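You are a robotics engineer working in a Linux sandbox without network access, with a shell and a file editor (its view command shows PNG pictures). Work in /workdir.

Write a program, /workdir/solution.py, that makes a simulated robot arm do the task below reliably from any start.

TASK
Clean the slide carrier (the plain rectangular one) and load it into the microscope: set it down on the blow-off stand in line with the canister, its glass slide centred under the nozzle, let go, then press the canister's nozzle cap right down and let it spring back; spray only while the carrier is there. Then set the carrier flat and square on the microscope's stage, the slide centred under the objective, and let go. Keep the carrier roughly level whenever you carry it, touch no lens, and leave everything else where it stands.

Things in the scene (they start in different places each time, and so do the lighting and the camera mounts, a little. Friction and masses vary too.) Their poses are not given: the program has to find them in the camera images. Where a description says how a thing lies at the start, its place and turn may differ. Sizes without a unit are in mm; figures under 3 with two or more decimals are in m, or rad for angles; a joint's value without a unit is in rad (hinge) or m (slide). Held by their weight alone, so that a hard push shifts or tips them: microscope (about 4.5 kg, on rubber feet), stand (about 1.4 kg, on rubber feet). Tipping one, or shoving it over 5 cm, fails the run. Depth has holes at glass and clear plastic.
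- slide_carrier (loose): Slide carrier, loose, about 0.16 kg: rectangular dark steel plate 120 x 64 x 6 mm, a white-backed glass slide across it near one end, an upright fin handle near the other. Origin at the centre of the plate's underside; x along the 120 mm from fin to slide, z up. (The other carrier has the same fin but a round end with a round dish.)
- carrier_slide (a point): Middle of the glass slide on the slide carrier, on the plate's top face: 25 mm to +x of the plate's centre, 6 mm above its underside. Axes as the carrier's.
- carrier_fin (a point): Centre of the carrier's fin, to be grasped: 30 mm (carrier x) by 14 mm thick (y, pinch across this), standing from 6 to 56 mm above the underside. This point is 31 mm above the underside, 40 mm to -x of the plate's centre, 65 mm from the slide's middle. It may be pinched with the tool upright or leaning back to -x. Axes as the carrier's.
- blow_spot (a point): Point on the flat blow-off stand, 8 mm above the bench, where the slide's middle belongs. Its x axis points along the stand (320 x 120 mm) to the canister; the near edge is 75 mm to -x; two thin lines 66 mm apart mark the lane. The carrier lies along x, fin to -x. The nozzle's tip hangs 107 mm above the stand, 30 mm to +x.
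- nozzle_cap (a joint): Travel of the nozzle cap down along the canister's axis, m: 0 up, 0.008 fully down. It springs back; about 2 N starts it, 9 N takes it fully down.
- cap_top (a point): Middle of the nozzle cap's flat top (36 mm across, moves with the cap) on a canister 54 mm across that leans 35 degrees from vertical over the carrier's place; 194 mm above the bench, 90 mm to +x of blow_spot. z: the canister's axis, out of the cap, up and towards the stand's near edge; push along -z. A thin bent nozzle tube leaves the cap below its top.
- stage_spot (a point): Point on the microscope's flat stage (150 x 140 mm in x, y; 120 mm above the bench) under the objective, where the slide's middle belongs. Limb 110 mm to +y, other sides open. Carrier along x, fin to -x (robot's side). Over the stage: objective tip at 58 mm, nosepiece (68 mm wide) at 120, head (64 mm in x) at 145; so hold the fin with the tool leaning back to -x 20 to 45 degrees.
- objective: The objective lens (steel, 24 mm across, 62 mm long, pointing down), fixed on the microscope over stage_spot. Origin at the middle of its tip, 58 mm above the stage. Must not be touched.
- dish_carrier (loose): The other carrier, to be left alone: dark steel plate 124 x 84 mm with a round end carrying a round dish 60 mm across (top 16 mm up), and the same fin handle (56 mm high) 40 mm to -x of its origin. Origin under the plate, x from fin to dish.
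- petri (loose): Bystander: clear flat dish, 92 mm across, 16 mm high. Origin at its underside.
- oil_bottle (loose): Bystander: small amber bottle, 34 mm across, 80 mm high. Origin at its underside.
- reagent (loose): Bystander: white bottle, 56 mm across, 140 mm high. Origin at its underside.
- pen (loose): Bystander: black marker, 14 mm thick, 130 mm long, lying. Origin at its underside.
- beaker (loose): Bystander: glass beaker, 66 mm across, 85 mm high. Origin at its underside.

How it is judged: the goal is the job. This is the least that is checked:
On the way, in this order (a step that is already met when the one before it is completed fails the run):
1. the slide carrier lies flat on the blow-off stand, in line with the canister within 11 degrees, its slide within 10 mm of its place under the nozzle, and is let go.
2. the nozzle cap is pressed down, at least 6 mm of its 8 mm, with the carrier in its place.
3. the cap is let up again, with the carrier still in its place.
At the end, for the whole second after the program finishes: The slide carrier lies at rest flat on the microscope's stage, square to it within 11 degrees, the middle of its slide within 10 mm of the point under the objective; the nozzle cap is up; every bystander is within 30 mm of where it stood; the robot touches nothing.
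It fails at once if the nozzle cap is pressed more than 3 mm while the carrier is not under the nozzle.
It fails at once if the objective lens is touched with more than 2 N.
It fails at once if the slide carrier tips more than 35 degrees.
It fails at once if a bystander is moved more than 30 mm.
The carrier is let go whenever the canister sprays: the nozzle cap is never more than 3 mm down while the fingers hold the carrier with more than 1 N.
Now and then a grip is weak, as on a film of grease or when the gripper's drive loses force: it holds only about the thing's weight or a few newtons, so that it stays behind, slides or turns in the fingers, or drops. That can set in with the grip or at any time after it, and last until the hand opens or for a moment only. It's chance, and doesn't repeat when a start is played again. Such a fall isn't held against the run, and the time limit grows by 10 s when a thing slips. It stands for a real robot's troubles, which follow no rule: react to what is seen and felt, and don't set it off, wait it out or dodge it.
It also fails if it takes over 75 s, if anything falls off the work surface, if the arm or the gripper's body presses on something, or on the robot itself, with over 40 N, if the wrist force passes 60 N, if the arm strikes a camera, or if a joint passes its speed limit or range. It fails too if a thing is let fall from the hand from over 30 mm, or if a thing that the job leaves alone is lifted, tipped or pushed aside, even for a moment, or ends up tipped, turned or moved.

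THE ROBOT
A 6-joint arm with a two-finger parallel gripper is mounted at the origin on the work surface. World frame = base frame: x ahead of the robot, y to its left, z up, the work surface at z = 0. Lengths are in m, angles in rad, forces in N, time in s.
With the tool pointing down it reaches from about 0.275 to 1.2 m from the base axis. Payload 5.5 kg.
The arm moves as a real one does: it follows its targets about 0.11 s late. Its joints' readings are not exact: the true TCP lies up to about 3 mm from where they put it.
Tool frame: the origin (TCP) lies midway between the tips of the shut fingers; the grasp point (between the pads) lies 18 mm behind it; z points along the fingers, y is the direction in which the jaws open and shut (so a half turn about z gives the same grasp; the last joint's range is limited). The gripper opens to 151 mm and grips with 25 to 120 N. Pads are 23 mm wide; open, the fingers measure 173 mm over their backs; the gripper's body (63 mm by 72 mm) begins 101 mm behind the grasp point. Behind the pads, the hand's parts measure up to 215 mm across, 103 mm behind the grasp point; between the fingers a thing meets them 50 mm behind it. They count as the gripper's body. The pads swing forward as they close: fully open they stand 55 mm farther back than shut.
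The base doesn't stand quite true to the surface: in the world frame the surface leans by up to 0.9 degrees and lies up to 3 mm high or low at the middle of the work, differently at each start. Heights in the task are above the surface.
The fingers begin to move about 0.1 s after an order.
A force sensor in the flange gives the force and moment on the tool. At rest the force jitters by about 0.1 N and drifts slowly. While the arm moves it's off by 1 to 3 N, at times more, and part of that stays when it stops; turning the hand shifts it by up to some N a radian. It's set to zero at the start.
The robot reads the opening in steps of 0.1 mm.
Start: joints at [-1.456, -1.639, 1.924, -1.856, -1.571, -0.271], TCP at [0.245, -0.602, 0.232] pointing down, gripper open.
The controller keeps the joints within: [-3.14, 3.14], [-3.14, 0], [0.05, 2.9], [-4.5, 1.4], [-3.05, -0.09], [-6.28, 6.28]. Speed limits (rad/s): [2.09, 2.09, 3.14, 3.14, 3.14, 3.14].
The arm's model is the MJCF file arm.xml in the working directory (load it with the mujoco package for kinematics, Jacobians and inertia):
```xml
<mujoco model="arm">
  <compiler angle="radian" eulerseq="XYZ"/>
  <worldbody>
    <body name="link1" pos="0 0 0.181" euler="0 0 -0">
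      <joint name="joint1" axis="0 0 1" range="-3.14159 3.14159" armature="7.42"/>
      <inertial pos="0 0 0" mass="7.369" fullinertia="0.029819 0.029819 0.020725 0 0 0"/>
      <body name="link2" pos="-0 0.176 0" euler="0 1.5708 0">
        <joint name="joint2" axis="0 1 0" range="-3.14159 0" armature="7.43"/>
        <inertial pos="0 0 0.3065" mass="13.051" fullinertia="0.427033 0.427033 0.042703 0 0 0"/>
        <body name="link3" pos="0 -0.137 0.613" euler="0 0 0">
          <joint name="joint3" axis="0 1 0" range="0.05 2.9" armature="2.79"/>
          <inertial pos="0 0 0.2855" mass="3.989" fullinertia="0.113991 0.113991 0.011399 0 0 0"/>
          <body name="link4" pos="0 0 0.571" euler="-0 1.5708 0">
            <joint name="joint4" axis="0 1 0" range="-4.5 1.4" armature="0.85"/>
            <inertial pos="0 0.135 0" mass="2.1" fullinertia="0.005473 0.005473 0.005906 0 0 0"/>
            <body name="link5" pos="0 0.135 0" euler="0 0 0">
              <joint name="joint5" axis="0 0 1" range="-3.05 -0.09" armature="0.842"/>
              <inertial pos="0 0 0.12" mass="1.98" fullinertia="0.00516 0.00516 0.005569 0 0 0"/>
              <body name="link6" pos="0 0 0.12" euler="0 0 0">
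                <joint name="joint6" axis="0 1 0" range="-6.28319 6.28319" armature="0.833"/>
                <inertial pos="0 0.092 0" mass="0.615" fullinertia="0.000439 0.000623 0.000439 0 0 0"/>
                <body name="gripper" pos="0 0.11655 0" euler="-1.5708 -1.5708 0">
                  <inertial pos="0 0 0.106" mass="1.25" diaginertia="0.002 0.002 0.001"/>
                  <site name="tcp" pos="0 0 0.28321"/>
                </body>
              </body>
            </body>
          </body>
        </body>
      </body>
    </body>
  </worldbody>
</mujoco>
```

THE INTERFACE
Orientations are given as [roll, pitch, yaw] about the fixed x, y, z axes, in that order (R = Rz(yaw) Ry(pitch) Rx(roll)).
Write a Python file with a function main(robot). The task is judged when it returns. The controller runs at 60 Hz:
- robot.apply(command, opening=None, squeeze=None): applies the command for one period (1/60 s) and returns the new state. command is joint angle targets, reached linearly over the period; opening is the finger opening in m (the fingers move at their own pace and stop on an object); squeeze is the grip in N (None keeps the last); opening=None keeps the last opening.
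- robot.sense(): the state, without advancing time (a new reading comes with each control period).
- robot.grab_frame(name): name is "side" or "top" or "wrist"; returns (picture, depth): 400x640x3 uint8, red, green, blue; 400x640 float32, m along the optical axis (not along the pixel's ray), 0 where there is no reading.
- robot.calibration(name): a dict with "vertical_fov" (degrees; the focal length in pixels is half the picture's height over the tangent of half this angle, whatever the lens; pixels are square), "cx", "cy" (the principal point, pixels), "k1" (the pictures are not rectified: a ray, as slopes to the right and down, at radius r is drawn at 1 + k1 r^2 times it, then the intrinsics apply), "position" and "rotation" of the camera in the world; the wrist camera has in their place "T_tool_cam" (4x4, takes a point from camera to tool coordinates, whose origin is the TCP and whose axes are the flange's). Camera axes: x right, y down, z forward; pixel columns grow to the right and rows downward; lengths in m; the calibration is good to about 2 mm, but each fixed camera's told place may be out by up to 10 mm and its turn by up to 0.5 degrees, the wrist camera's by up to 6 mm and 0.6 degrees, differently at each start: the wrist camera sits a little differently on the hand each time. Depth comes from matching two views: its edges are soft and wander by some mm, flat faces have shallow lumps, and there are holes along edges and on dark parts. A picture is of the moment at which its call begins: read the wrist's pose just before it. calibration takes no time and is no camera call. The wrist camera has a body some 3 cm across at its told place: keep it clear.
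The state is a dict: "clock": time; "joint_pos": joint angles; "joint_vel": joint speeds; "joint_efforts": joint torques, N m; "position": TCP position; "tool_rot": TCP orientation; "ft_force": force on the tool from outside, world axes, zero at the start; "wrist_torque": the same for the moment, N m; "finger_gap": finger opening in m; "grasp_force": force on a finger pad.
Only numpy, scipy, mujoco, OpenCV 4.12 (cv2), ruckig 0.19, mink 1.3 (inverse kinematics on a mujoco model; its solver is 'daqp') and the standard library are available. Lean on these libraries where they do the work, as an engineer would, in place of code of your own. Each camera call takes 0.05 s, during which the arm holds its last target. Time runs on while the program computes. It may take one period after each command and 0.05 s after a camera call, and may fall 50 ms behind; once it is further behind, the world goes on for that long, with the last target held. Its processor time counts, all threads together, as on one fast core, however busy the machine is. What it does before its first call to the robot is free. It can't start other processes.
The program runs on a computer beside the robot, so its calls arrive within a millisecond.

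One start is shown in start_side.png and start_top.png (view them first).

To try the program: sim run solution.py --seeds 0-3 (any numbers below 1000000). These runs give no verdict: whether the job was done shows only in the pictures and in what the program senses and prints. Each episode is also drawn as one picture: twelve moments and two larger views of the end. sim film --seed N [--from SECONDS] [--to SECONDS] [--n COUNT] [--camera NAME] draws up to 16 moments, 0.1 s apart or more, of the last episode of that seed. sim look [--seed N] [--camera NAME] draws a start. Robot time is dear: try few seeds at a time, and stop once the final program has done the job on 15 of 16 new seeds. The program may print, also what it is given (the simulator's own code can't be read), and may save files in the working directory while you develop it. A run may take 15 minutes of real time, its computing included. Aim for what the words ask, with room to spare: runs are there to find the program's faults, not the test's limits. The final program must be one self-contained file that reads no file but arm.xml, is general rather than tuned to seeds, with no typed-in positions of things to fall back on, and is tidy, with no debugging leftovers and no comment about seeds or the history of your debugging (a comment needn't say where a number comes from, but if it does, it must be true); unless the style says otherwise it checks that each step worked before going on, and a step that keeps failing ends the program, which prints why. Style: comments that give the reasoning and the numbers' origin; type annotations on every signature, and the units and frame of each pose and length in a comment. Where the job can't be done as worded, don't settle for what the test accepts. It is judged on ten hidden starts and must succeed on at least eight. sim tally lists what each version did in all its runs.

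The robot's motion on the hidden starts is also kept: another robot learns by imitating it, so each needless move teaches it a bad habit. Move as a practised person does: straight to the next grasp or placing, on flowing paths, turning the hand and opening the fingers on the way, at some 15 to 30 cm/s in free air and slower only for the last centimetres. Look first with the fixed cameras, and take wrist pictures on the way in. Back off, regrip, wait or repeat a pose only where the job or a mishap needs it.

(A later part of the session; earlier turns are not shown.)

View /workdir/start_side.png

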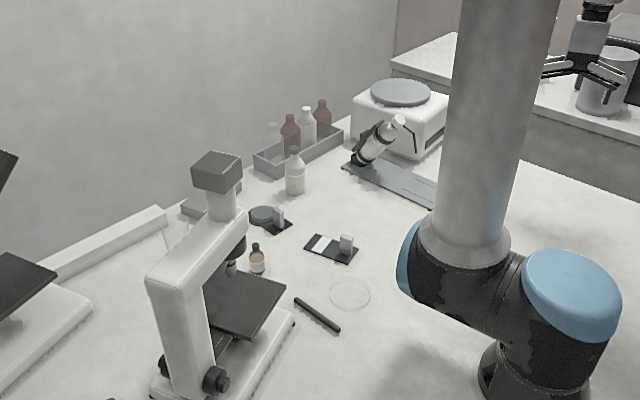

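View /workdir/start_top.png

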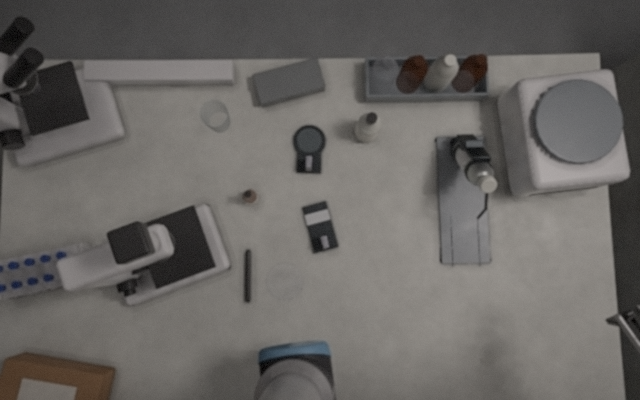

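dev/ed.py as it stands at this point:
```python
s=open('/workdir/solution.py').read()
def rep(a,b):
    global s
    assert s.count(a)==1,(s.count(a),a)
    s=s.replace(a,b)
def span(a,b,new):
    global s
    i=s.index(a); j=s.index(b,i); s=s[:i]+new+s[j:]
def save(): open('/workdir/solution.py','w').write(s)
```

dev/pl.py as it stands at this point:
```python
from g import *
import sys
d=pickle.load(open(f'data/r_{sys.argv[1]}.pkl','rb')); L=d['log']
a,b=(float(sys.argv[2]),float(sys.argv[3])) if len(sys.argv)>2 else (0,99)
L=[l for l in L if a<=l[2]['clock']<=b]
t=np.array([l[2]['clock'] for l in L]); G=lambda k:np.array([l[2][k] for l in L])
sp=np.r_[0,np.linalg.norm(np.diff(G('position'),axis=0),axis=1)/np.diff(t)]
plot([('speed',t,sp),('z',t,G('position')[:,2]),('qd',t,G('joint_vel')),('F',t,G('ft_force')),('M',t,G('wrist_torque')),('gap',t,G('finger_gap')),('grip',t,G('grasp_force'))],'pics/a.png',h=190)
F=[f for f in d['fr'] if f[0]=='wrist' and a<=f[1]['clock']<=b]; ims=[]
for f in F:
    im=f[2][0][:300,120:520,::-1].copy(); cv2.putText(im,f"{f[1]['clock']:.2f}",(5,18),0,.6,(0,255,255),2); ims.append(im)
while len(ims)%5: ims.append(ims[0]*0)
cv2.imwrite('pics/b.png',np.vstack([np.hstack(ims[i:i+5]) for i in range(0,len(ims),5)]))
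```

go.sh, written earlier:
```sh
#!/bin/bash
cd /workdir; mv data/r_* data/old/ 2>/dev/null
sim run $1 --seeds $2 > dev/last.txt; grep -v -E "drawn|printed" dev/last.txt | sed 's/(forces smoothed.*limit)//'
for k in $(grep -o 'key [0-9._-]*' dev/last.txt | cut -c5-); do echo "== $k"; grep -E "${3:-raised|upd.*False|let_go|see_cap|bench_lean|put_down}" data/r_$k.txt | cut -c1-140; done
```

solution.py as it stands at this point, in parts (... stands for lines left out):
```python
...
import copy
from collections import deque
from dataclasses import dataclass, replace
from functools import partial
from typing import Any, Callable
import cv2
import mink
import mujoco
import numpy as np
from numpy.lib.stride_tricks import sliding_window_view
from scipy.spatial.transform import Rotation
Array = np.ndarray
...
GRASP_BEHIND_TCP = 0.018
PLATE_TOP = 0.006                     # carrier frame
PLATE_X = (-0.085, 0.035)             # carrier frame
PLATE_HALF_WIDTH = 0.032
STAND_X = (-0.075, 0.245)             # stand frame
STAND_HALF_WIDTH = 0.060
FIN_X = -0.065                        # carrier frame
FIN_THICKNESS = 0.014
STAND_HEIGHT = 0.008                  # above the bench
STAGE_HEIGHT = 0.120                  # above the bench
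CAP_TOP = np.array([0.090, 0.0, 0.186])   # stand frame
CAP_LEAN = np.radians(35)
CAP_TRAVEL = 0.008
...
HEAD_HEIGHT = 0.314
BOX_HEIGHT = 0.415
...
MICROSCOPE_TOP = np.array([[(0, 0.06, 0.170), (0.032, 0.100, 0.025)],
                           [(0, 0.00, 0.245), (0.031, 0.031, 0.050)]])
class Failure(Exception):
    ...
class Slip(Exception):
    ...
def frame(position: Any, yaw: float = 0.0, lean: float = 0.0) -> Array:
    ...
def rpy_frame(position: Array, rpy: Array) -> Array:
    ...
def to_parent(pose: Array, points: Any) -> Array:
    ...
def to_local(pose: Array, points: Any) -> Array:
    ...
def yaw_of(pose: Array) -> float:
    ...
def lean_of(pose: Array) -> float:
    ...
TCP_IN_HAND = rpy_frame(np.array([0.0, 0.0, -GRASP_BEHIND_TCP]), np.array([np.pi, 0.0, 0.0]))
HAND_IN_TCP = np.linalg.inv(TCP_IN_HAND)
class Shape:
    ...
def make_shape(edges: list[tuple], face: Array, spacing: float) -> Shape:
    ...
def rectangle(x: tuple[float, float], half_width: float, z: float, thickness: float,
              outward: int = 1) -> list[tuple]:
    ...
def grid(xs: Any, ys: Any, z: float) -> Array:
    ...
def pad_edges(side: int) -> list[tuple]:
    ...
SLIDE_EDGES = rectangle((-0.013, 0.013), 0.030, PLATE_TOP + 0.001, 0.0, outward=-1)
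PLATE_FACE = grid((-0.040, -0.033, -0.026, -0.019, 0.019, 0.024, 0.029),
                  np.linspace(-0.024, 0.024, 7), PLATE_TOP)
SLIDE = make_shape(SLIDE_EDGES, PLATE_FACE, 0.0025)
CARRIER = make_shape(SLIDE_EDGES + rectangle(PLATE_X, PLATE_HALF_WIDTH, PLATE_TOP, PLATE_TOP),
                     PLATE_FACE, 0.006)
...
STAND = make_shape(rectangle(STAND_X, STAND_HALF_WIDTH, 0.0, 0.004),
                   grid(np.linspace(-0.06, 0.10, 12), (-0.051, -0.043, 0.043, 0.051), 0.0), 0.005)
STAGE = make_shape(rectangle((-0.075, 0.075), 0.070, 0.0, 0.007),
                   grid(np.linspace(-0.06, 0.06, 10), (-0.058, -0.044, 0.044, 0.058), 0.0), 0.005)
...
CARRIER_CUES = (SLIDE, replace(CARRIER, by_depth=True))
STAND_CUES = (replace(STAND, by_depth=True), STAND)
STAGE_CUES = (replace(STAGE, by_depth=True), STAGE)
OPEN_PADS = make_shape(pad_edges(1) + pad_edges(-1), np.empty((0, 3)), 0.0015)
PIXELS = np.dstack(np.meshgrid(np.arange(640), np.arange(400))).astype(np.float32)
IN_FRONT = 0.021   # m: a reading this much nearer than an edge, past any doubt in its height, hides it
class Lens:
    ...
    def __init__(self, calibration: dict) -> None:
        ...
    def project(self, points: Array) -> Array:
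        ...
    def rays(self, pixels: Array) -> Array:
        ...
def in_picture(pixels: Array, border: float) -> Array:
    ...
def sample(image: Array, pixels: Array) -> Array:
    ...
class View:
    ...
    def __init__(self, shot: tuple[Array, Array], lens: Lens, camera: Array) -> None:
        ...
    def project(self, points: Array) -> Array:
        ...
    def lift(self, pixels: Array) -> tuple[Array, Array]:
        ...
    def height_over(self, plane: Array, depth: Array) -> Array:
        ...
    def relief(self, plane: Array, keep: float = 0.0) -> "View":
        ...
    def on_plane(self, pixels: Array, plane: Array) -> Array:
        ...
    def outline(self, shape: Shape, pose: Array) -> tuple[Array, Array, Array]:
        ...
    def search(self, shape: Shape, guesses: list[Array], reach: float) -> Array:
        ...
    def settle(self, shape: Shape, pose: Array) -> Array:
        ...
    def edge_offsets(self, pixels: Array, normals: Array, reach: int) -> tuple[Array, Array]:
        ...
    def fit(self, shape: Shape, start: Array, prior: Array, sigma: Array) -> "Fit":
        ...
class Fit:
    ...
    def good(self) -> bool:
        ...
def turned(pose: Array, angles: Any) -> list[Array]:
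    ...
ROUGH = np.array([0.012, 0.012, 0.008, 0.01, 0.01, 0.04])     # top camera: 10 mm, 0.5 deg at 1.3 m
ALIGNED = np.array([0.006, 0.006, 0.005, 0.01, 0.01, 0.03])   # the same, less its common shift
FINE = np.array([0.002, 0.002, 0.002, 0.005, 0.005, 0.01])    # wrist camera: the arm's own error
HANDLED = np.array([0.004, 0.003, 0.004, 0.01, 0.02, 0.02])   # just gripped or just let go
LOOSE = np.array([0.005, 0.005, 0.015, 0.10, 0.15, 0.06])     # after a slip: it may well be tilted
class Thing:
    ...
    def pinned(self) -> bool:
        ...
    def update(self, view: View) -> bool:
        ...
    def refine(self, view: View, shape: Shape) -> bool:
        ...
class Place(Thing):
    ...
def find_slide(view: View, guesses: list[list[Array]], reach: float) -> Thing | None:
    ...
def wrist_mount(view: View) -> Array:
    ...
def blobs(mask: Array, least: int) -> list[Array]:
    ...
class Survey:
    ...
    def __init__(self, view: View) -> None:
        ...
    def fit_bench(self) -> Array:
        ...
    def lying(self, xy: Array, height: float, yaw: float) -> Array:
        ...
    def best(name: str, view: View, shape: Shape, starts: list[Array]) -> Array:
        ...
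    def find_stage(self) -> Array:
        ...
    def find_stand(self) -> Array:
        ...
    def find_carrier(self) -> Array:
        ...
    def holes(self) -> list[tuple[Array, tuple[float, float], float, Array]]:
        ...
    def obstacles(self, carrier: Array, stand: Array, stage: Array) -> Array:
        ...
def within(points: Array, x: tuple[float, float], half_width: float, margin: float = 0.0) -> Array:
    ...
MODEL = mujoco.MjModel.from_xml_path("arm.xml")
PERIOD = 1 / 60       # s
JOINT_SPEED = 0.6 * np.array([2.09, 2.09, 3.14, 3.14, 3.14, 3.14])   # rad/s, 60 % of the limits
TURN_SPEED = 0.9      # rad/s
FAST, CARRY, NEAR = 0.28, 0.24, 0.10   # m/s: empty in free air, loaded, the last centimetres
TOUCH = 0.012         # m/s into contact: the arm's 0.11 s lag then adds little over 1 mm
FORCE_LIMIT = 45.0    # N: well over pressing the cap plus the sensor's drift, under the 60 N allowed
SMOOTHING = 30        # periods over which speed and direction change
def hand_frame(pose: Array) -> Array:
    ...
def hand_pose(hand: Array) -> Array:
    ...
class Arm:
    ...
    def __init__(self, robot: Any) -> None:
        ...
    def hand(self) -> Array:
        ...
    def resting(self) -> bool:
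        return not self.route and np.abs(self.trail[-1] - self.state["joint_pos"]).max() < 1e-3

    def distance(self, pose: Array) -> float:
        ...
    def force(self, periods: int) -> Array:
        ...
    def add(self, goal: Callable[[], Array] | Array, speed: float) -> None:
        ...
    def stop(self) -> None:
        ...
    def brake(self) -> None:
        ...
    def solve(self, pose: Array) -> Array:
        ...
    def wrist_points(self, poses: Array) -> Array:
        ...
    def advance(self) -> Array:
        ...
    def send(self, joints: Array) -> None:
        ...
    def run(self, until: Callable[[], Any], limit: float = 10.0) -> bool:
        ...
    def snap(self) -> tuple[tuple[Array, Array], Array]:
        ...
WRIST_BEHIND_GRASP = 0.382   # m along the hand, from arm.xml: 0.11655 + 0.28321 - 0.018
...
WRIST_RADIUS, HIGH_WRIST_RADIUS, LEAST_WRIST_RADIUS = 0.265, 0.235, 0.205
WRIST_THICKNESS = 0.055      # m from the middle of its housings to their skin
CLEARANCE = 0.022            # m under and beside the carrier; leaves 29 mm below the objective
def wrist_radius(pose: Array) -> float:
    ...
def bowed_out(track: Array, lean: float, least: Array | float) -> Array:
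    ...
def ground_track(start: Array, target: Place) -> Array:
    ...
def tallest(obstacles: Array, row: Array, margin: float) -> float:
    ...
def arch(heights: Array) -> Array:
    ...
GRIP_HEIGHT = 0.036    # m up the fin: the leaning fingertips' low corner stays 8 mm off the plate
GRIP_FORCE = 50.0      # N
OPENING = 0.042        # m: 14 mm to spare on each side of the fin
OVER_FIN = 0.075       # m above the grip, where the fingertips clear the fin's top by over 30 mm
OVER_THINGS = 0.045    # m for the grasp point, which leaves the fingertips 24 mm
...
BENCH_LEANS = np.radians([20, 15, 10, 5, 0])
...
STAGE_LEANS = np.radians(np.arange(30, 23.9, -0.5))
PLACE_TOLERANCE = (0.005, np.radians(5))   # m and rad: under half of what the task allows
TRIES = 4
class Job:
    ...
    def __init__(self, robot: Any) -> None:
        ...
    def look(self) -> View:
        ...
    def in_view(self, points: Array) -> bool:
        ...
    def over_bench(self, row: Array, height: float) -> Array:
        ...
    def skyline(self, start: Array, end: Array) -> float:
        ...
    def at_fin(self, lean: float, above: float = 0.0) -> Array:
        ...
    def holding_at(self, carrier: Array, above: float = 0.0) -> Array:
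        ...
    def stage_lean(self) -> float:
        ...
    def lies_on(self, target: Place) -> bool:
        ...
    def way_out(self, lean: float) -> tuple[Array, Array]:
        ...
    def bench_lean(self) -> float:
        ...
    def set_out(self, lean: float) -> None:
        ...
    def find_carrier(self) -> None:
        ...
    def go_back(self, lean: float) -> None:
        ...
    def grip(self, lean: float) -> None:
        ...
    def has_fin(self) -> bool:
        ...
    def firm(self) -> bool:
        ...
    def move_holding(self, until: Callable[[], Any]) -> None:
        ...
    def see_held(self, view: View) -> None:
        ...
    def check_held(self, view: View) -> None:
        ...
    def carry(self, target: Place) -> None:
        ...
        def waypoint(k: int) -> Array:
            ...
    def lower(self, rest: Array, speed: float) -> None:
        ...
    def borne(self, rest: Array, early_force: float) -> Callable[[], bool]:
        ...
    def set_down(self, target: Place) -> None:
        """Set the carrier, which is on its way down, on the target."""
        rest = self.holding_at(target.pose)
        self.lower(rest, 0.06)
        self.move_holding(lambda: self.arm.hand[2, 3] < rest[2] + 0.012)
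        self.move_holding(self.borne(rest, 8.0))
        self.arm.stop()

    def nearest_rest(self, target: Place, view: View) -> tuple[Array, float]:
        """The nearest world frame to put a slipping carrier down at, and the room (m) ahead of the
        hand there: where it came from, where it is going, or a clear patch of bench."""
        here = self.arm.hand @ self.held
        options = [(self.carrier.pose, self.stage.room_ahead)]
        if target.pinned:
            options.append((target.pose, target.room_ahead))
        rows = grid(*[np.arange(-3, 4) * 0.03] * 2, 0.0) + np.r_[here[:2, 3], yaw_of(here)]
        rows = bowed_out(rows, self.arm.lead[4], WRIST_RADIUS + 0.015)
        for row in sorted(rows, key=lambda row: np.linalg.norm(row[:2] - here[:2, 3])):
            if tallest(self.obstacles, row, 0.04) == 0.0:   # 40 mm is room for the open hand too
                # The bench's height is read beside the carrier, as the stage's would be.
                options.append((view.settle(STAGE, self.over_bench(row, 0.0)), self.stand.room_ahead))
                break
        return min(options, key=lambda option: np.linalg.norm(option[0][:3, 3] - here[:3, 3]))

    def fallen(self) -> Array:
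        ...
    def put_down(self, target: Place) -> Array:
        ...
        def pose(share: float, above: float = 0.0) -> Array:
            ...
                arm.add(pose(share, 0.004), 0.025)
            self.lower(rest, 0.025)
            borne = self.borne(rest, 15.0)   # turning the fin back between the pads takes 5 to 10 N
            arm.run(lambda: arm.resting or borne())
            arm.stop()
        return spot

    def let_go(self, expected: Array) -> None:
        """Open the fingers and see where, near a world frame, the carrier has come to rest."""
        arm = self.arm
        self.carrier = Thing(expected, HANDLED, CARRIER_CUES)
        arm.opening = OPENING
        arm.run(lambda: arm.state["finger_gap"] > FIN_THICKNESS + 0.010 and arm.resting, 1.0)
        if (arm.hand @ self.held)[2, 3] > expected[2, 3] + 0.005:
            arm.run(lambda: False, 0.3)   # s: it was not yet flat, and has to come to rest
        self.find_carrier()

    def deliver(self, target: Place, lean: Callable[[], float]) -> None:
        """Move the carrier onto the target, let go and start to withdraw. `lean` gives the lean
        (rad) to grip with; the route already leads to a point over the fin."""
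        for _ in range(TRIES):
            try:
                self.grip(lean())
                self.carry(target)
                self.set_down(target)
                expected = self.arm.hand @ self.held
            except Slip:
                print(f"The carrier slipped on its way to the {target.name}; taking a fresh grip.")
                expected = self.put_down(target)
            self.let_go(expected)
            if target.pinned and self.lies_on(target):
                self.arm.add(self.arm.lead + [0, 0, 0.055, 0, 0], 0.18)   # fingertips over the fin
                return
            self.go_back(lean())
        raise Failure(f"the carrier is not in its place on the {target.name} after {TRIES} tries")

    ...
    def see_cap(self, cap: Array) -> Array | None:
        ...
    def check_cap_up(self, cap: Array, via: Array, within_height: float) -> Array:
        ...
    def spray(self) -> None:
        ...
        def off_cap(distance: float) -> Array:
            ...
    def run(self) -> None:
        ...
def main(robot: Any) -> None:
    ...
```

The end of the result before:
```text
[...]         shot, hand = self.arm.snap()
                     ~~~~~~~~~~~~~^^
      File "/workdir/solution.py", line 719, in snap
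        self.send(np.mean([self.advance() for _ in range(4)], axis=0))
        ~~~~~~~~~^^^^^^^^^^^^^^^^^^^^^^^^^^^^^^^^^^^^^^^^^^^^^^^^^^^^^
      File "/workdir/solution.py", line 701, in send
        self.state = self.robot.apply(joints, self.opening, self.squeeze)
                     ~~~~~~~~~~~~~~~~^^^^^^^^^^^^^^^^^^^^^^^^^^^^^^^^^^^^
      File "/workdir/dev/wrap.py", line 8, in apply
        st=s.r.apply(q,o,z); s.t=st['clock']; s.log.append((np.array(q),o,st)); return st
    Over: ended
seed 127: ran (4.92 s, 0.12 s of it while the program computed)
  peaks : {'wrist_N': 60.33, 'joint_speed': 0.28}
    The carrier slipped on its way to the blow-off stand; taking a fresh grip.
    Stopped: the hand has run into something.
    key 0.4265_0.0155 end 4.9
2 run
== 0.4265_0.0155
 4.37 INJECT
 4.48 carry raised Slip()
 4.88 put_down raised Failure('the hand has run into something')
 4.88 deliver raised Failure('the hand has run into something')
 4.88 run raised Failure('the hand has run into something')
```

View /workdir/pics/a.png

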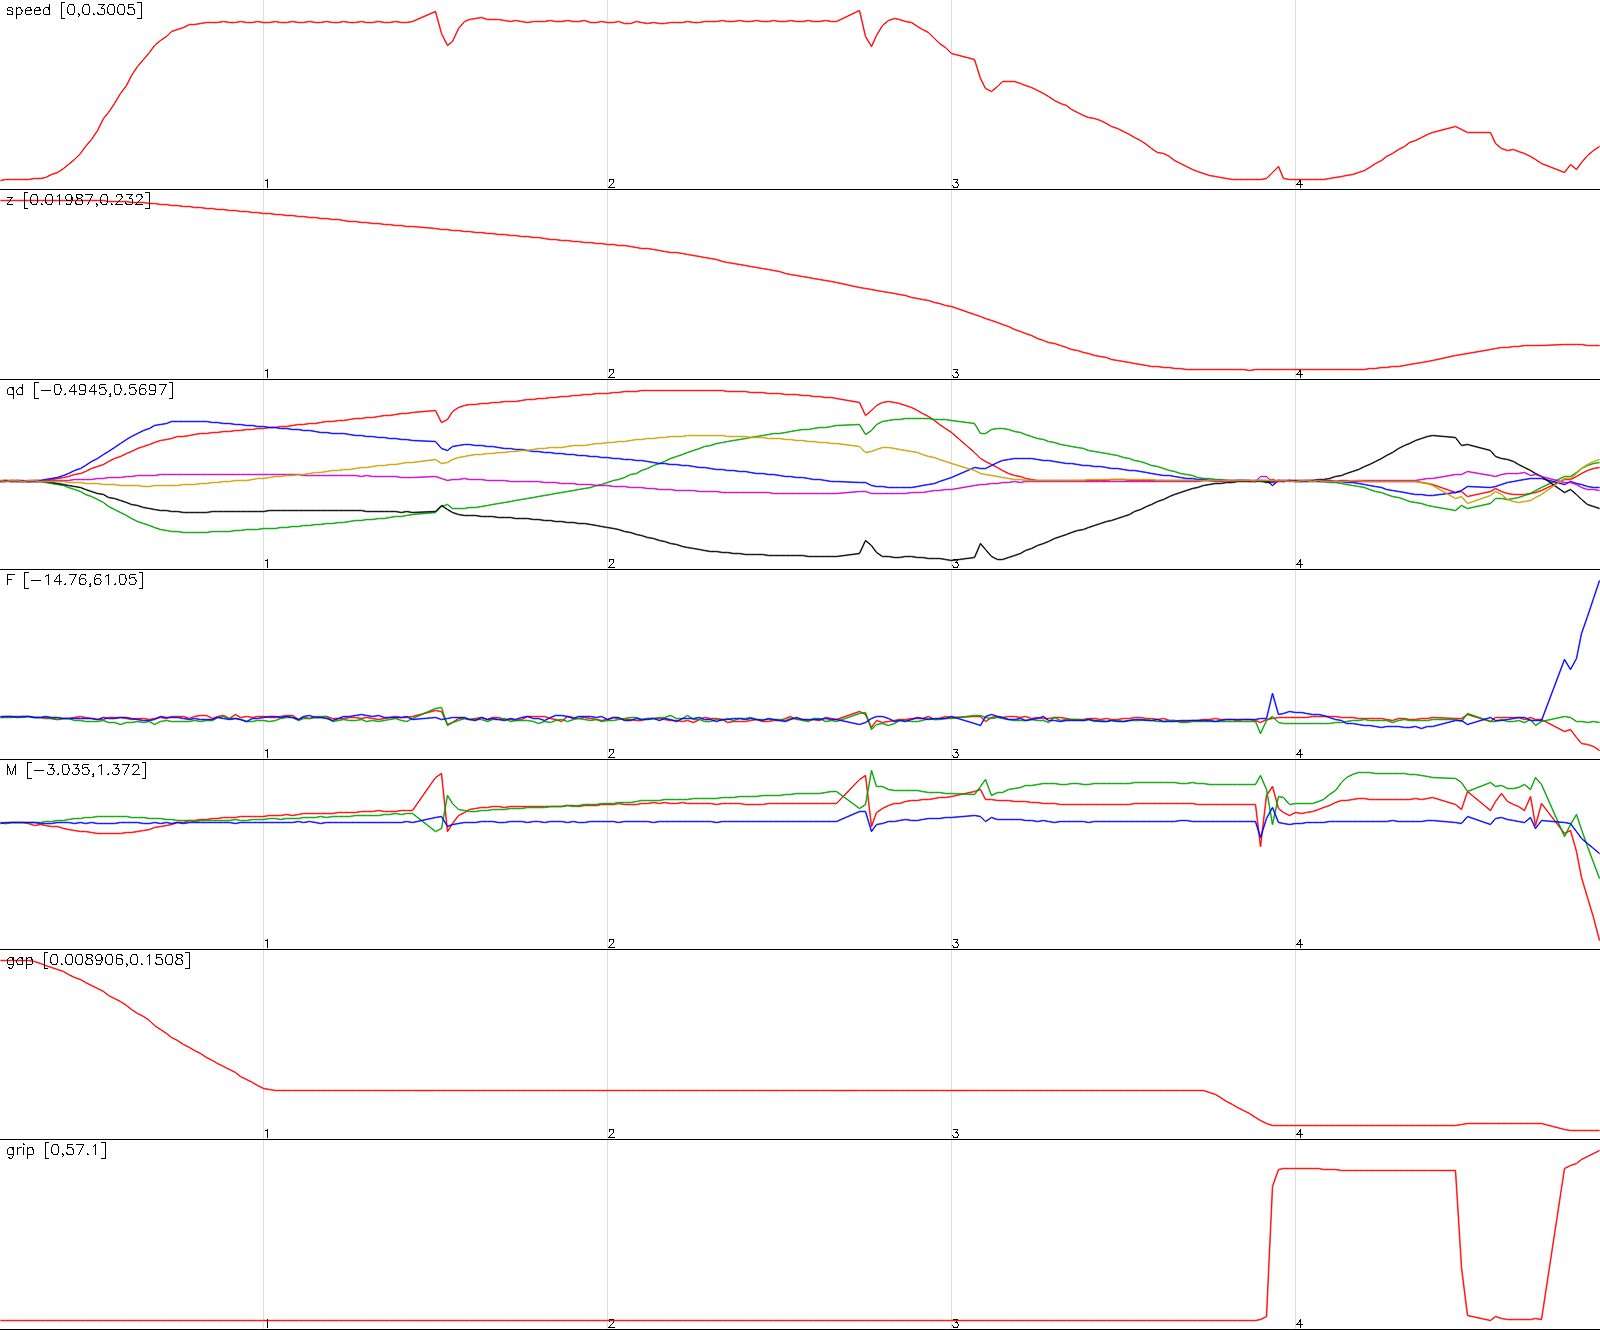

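```bash
cd /workdir; cat > dev/e8.py <<'E'
from ed import *
rep('''        return not self.route and np.abs(self.trail[-1] - self.state["joint_pos"]).max() < 1e-3
''','''        """Whether the route is done and the joints have all but stopped (rad, rad/s)."""
        return bool(not self.route and np.abs(self.trail[-1] - self.trail[2]).max() < 1e-4
                    and np.abs(self.state["joint_vel"]).max() < 0.008)
''')
span('    def nearest_rest','    def let_go(','''    # ---- after a slip

    def support(self, row: Array) -> tuple[Array, float] | None:
        """If the carrier can lie at world x, y (m) and yaw (rad): its world frame there, and the
        room (m) that the hand has ahead."""
        for place in (self.stand, self.stage):
            x, y, _ = to_local(place.pose, (row[0], row[1], place.pose[2, 3]))
            if place.pinned and -0.02 < x < 0.005 and abs(y) < 0.03:   # m: well on it, and not far in
                return frame((row[0], row[1], place.pose[2, 3]), row[2]), place.room_ahead
        # The plate needs 15 mm all round; the open hand, from 70 mm up, needs 40 mm.
        if tallest(self.obstacles, row, 0.015) == 0.0 and tallest(self.obstacles, row, 0.04) < 0.07:
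            return self.over_bench(row, 0.0), self.stand.room_ahead
        return None

    def nearest_rest(self, view: View) -> tuple[Array, float]:
        """The nearest support for the held carrier: a clear patch below it, or else the stand, the
        stage or the place where it was picked up."""
        here = self.arm.hand @ self.held
        rows = grid(*[np.arange(-3, 4) * 0.03] * 2, 0.0) + np.r_[here[:2, 3], yaw_of(here)]
        rows = bowed_out(rows, self.arm.lead[4], WRIST_RADIUS - 0.01)
        options = [(self.carrier.pose, self.stage.room_ahead)]
        options += [(place.pose, place.room_ahead) for place in (self.stand, self.stage) if place.pinned]
        for row in sorted(rows, key=lambda row: np.linalg.norm(row[:2] - here[:2, 3])):
            if found := self.support(row):
                # Its height is read beside the carrier, which the stage's samples do.
                spot = found[0].copy()
                spot[2, 3] = view.settle(STAGE, spot)[2, 3]
                options.append((spot, found[1]))
                break
        return min(options, key=lambda option: np.linalg.norm(option[0][:3, 3] - here[:3, 3]))

    def laying(self, spot: Array, room: float, share: float, above: float) -> Array:
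        """Hand pose with the drooping carrier's nose `above` m over its place at the world frame
        `spot`, and a share of its droop left. As the share goes to 0 it pivots on its nose and need
        not scrape, as far as the hand's `room` ahead (m) allows."""
        lean = self.arm.lead[4]
        x, _, z = np.linalg.inv(self.held)[:3, 3]   # grasp point, carrier frame
        droop = share * max(-lean_of(self.held) - lean, 0.0)
        nose = to_parent(frame((0, 0, 0), 0.0, -droop), (PLATE_X[1] - x, 0, -z))   # from the grasp
        position = (min(PLATE_X[1] - nose[0], x + room), 0, max(above - nose[2], GRIP_HEIGHT - 0.002))
        return np.r_[to_parent(spot, position), yaw_of(spot), lean]

    def halt_and_see(self) -> View | None:
        """Let the hand come to rest, then measure the carrier in it. None if the carrier has left
        the fingers or something already bears it."""
        arm = self.arm
        free = arm.force(10)[2]
        arm.run(lambda: arm.resting or not self.has_fin() or arm.force(2)[2] - free > 10.0)
        if not arm.resting or not self.has_fin():
            arm.brake()
            return None
        view = self.look()
        self.see_held(view)
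        return view

    def put_down(self) -> Array:
        """Get a slipping carrier onto a surface. Returns the world frame near which to look for it.

        It may slide on and then be gripped hard again, and would meet the surface sooner than
        expected; so the last of the way is slow, and planned from a picture taken at rest.
        """
        arm = self.arm
        arm.brake()

        def below() -> Array:
            """Level world frame at the place where the carrier was last seen."""
            here = arm.hand @ self.held
            return frame(here[:3, 3], yaw_of(here))

        # Within 12 mm of its surface, a sliding carrier is down before the fingers have opened.
        found = self.support(np.r_[below()[:2, 3], yaw_of(below())])
        for spot in [self.carrier.pose] + ([found[0]] if found else []):
            if np.linalg.norm(below()[:3, 3] - spot[:3, 3]) < 0.012:
                return spot
        if not (view := self.halt_and_see()):
            return below()

        spot, room = self.nearest_rest(view)
        hover = self.laying(spot, room, 1.0, 0.012)
        hover[2] = max(hover[2], spot[2, 3] + 0.070)   # m: clear even if only the fin's top is held
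        if np.linalg.norm((hover - arm.lead)[:2]) > 0.015:
            # Something may stand between: cross with the nose 12 mm over it.
            across = self.laying(spot, room, 1.0, self.skyline(arm.lead, hover) - spot[2, 3] + 0.012)
            for pose in (arm.lead, hover):
                arm.add(np.r_[pose[:2], max(arm.lead[2], hover[2], across[2]), pose[3:]], CARRY)
        if arm.route or arm.lead[2] > hover[2]:
            arm.add(hover, CARRY)
            if not self.halt_and_see():
                return below()

        rest = self.laying(spot, room, 0.0, 0.0)
        if arm.lead[2] > rest[2] + 0.002:   # m; any less and it lies there already
            for share in (1.0, 0.75, 0.5, 0.25):
                pose = self.laying(spot, room, share, 0.004)
                arm.add(np.r_[pose[:2], min(pose[2], arm.lead[2]), pose[3:]], 0.025)
            self.lower(rest, 0.025)
            borne = self.borne(rest, 12.0)   # turning the fin back between the pads takes about 5 N
            arm.run(lambda: arm.resting or borne() or not self.has_fin())
            arm.stop()
        return spot

    # ---- a whole move

''')
rep('self.put_down(target)','self.put_down()')
save()
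E
python dev/e8.py; wc -l solution.py; grep -n "def \|^class " solution.py | awk '{print $3}' | sort | uniq -d; sed -i "s/'firm',/'firm','support','laying',/" dev/wrap.py; dev/go.sh dev/inj.py 108,127 "raised|upd.*False|let_go|put_down|INJ|halt"; python dev/pl.py 0.4265_0.0155
```

View /workdir/pics/a.png

```text
1299 solution.py

Any,
Array)
Array,
__init__(self,
find_carrier(self)
project(self,
seed 108: ran (21.5 s, 0.08 s of it while the program computed)
  peaks : {'wrist_N': 14.62, 'joint_speed': 0.54}
    The carrier slipped on its way to the blow-off stand; taking a fresh grip.
    The carrier slipped on its way to the microscope's stage; taking a fresh grip.
    The carrier is cleaned and lies under the objective.
    key 0.4333_0.0294 end 20.2
seed 127: ran (23.21 s, 0.12 s of it while the program computed)
  peaks : {'wrist_N': 15.46, 'joint_speed': 0.44}
    The carrier slipped on its way to the blow-off stand; taking a fresh grip.
    The carrier slipped on its way to the microscope's stage; taking a fresh grip.
    The carrier is cleaned and lies under the objective.
    key 0.4265_0.0155 end 21.9
2 run
== 0.4333_0.0294
 4.50 INJECT
 4.62 carry raised Slip()
 4.62 put_down ->  held [-64.9, 0.0, 36.1, 0.0, 20.0]  
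 5.35 let_go -> None held [-64.9, 0.0, 36.1, 0.0, 20.0] err [66.1, -171.7, -121.8, -9.6, 0.3] 
10.18 let_go -> None held [-65.0, 0.3, 36.5, 0.1, 19.9] err [-0.1, -0.4, -0.1, 0.1, 0.4] 
18.82 INJECT
18.93 set_down raised Slip()
18.93 put_down ->  held [-65.7, 0.5, 36.3, 0.3, 30.3]  
19.23 let_go -> None held [-65.7, 0.5, 36.3, 0.3, 30.3] err [-0.4, -0.5, -0.5, -0.3, -0.3] 
== 0.4265_0.0155
 4.38 INJECT
 4.49 carry raised Slip()
 4.92 halt_and_see ->  held [-56.2, -0.5, 67.3, -0.2, 19.7]  
 4.92 put_down ->  held [-56.2, -0.5, 67.3, -0.2, 19.7]  
 5.21 let_go -> None held [-56.2, -0.5, 67.3, -0.2, 19.7] err [14.4, -373.2, -120.5, -47.8, -0.4] 
 9.12 let_go -> None held [-64.7, -0.4, 36.7, 0.3, 19.7] err [-0.2, -0.1, 0.4, 0.1, -0.3] 
15.93 INJECT
16.04 carry raised Slip()
16.24 halt_and_see -> None held [-66.5, -0.3, 36.6, 0.5, 30.0]  
16.24 put_down ->  held [-66.5, -0.3, 36.6, 0.5, 30.0]  
16.52   upd carrier False [523.6, 16.3, 112.5, 14.3, 0.0] [(0.12, 0.12), (0.0, 0.0)] False
16.52 let_go -> None held [-66.5, -0.3, 36.6, 0.5, 30.0] err [-122.9, -195.4, -119.9, -1.3, -0.4] 
20.94 let_go -> None held [-65.8, -0.5, 36.7, 0.8, 28.4] err [-0.2, 0.2, 0.3, 0.5, 0.4]
```

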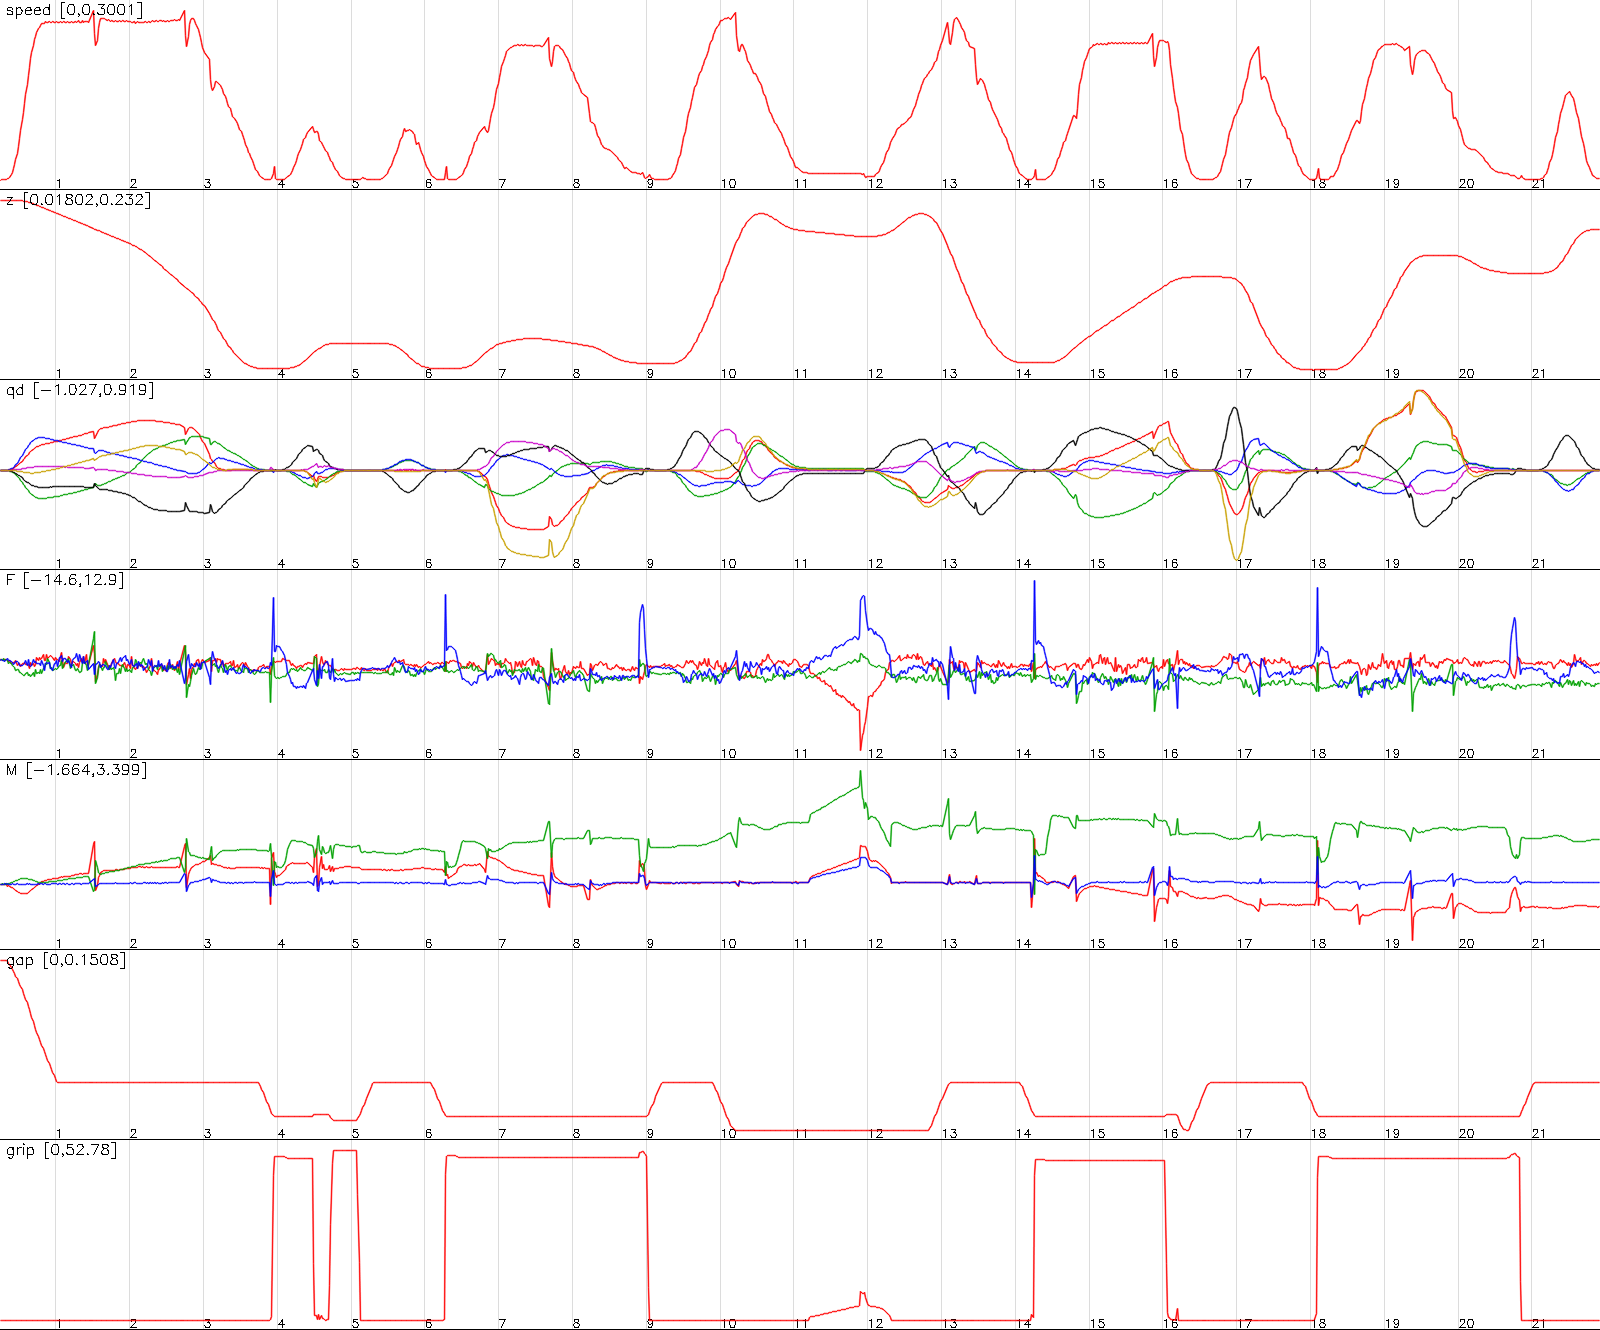

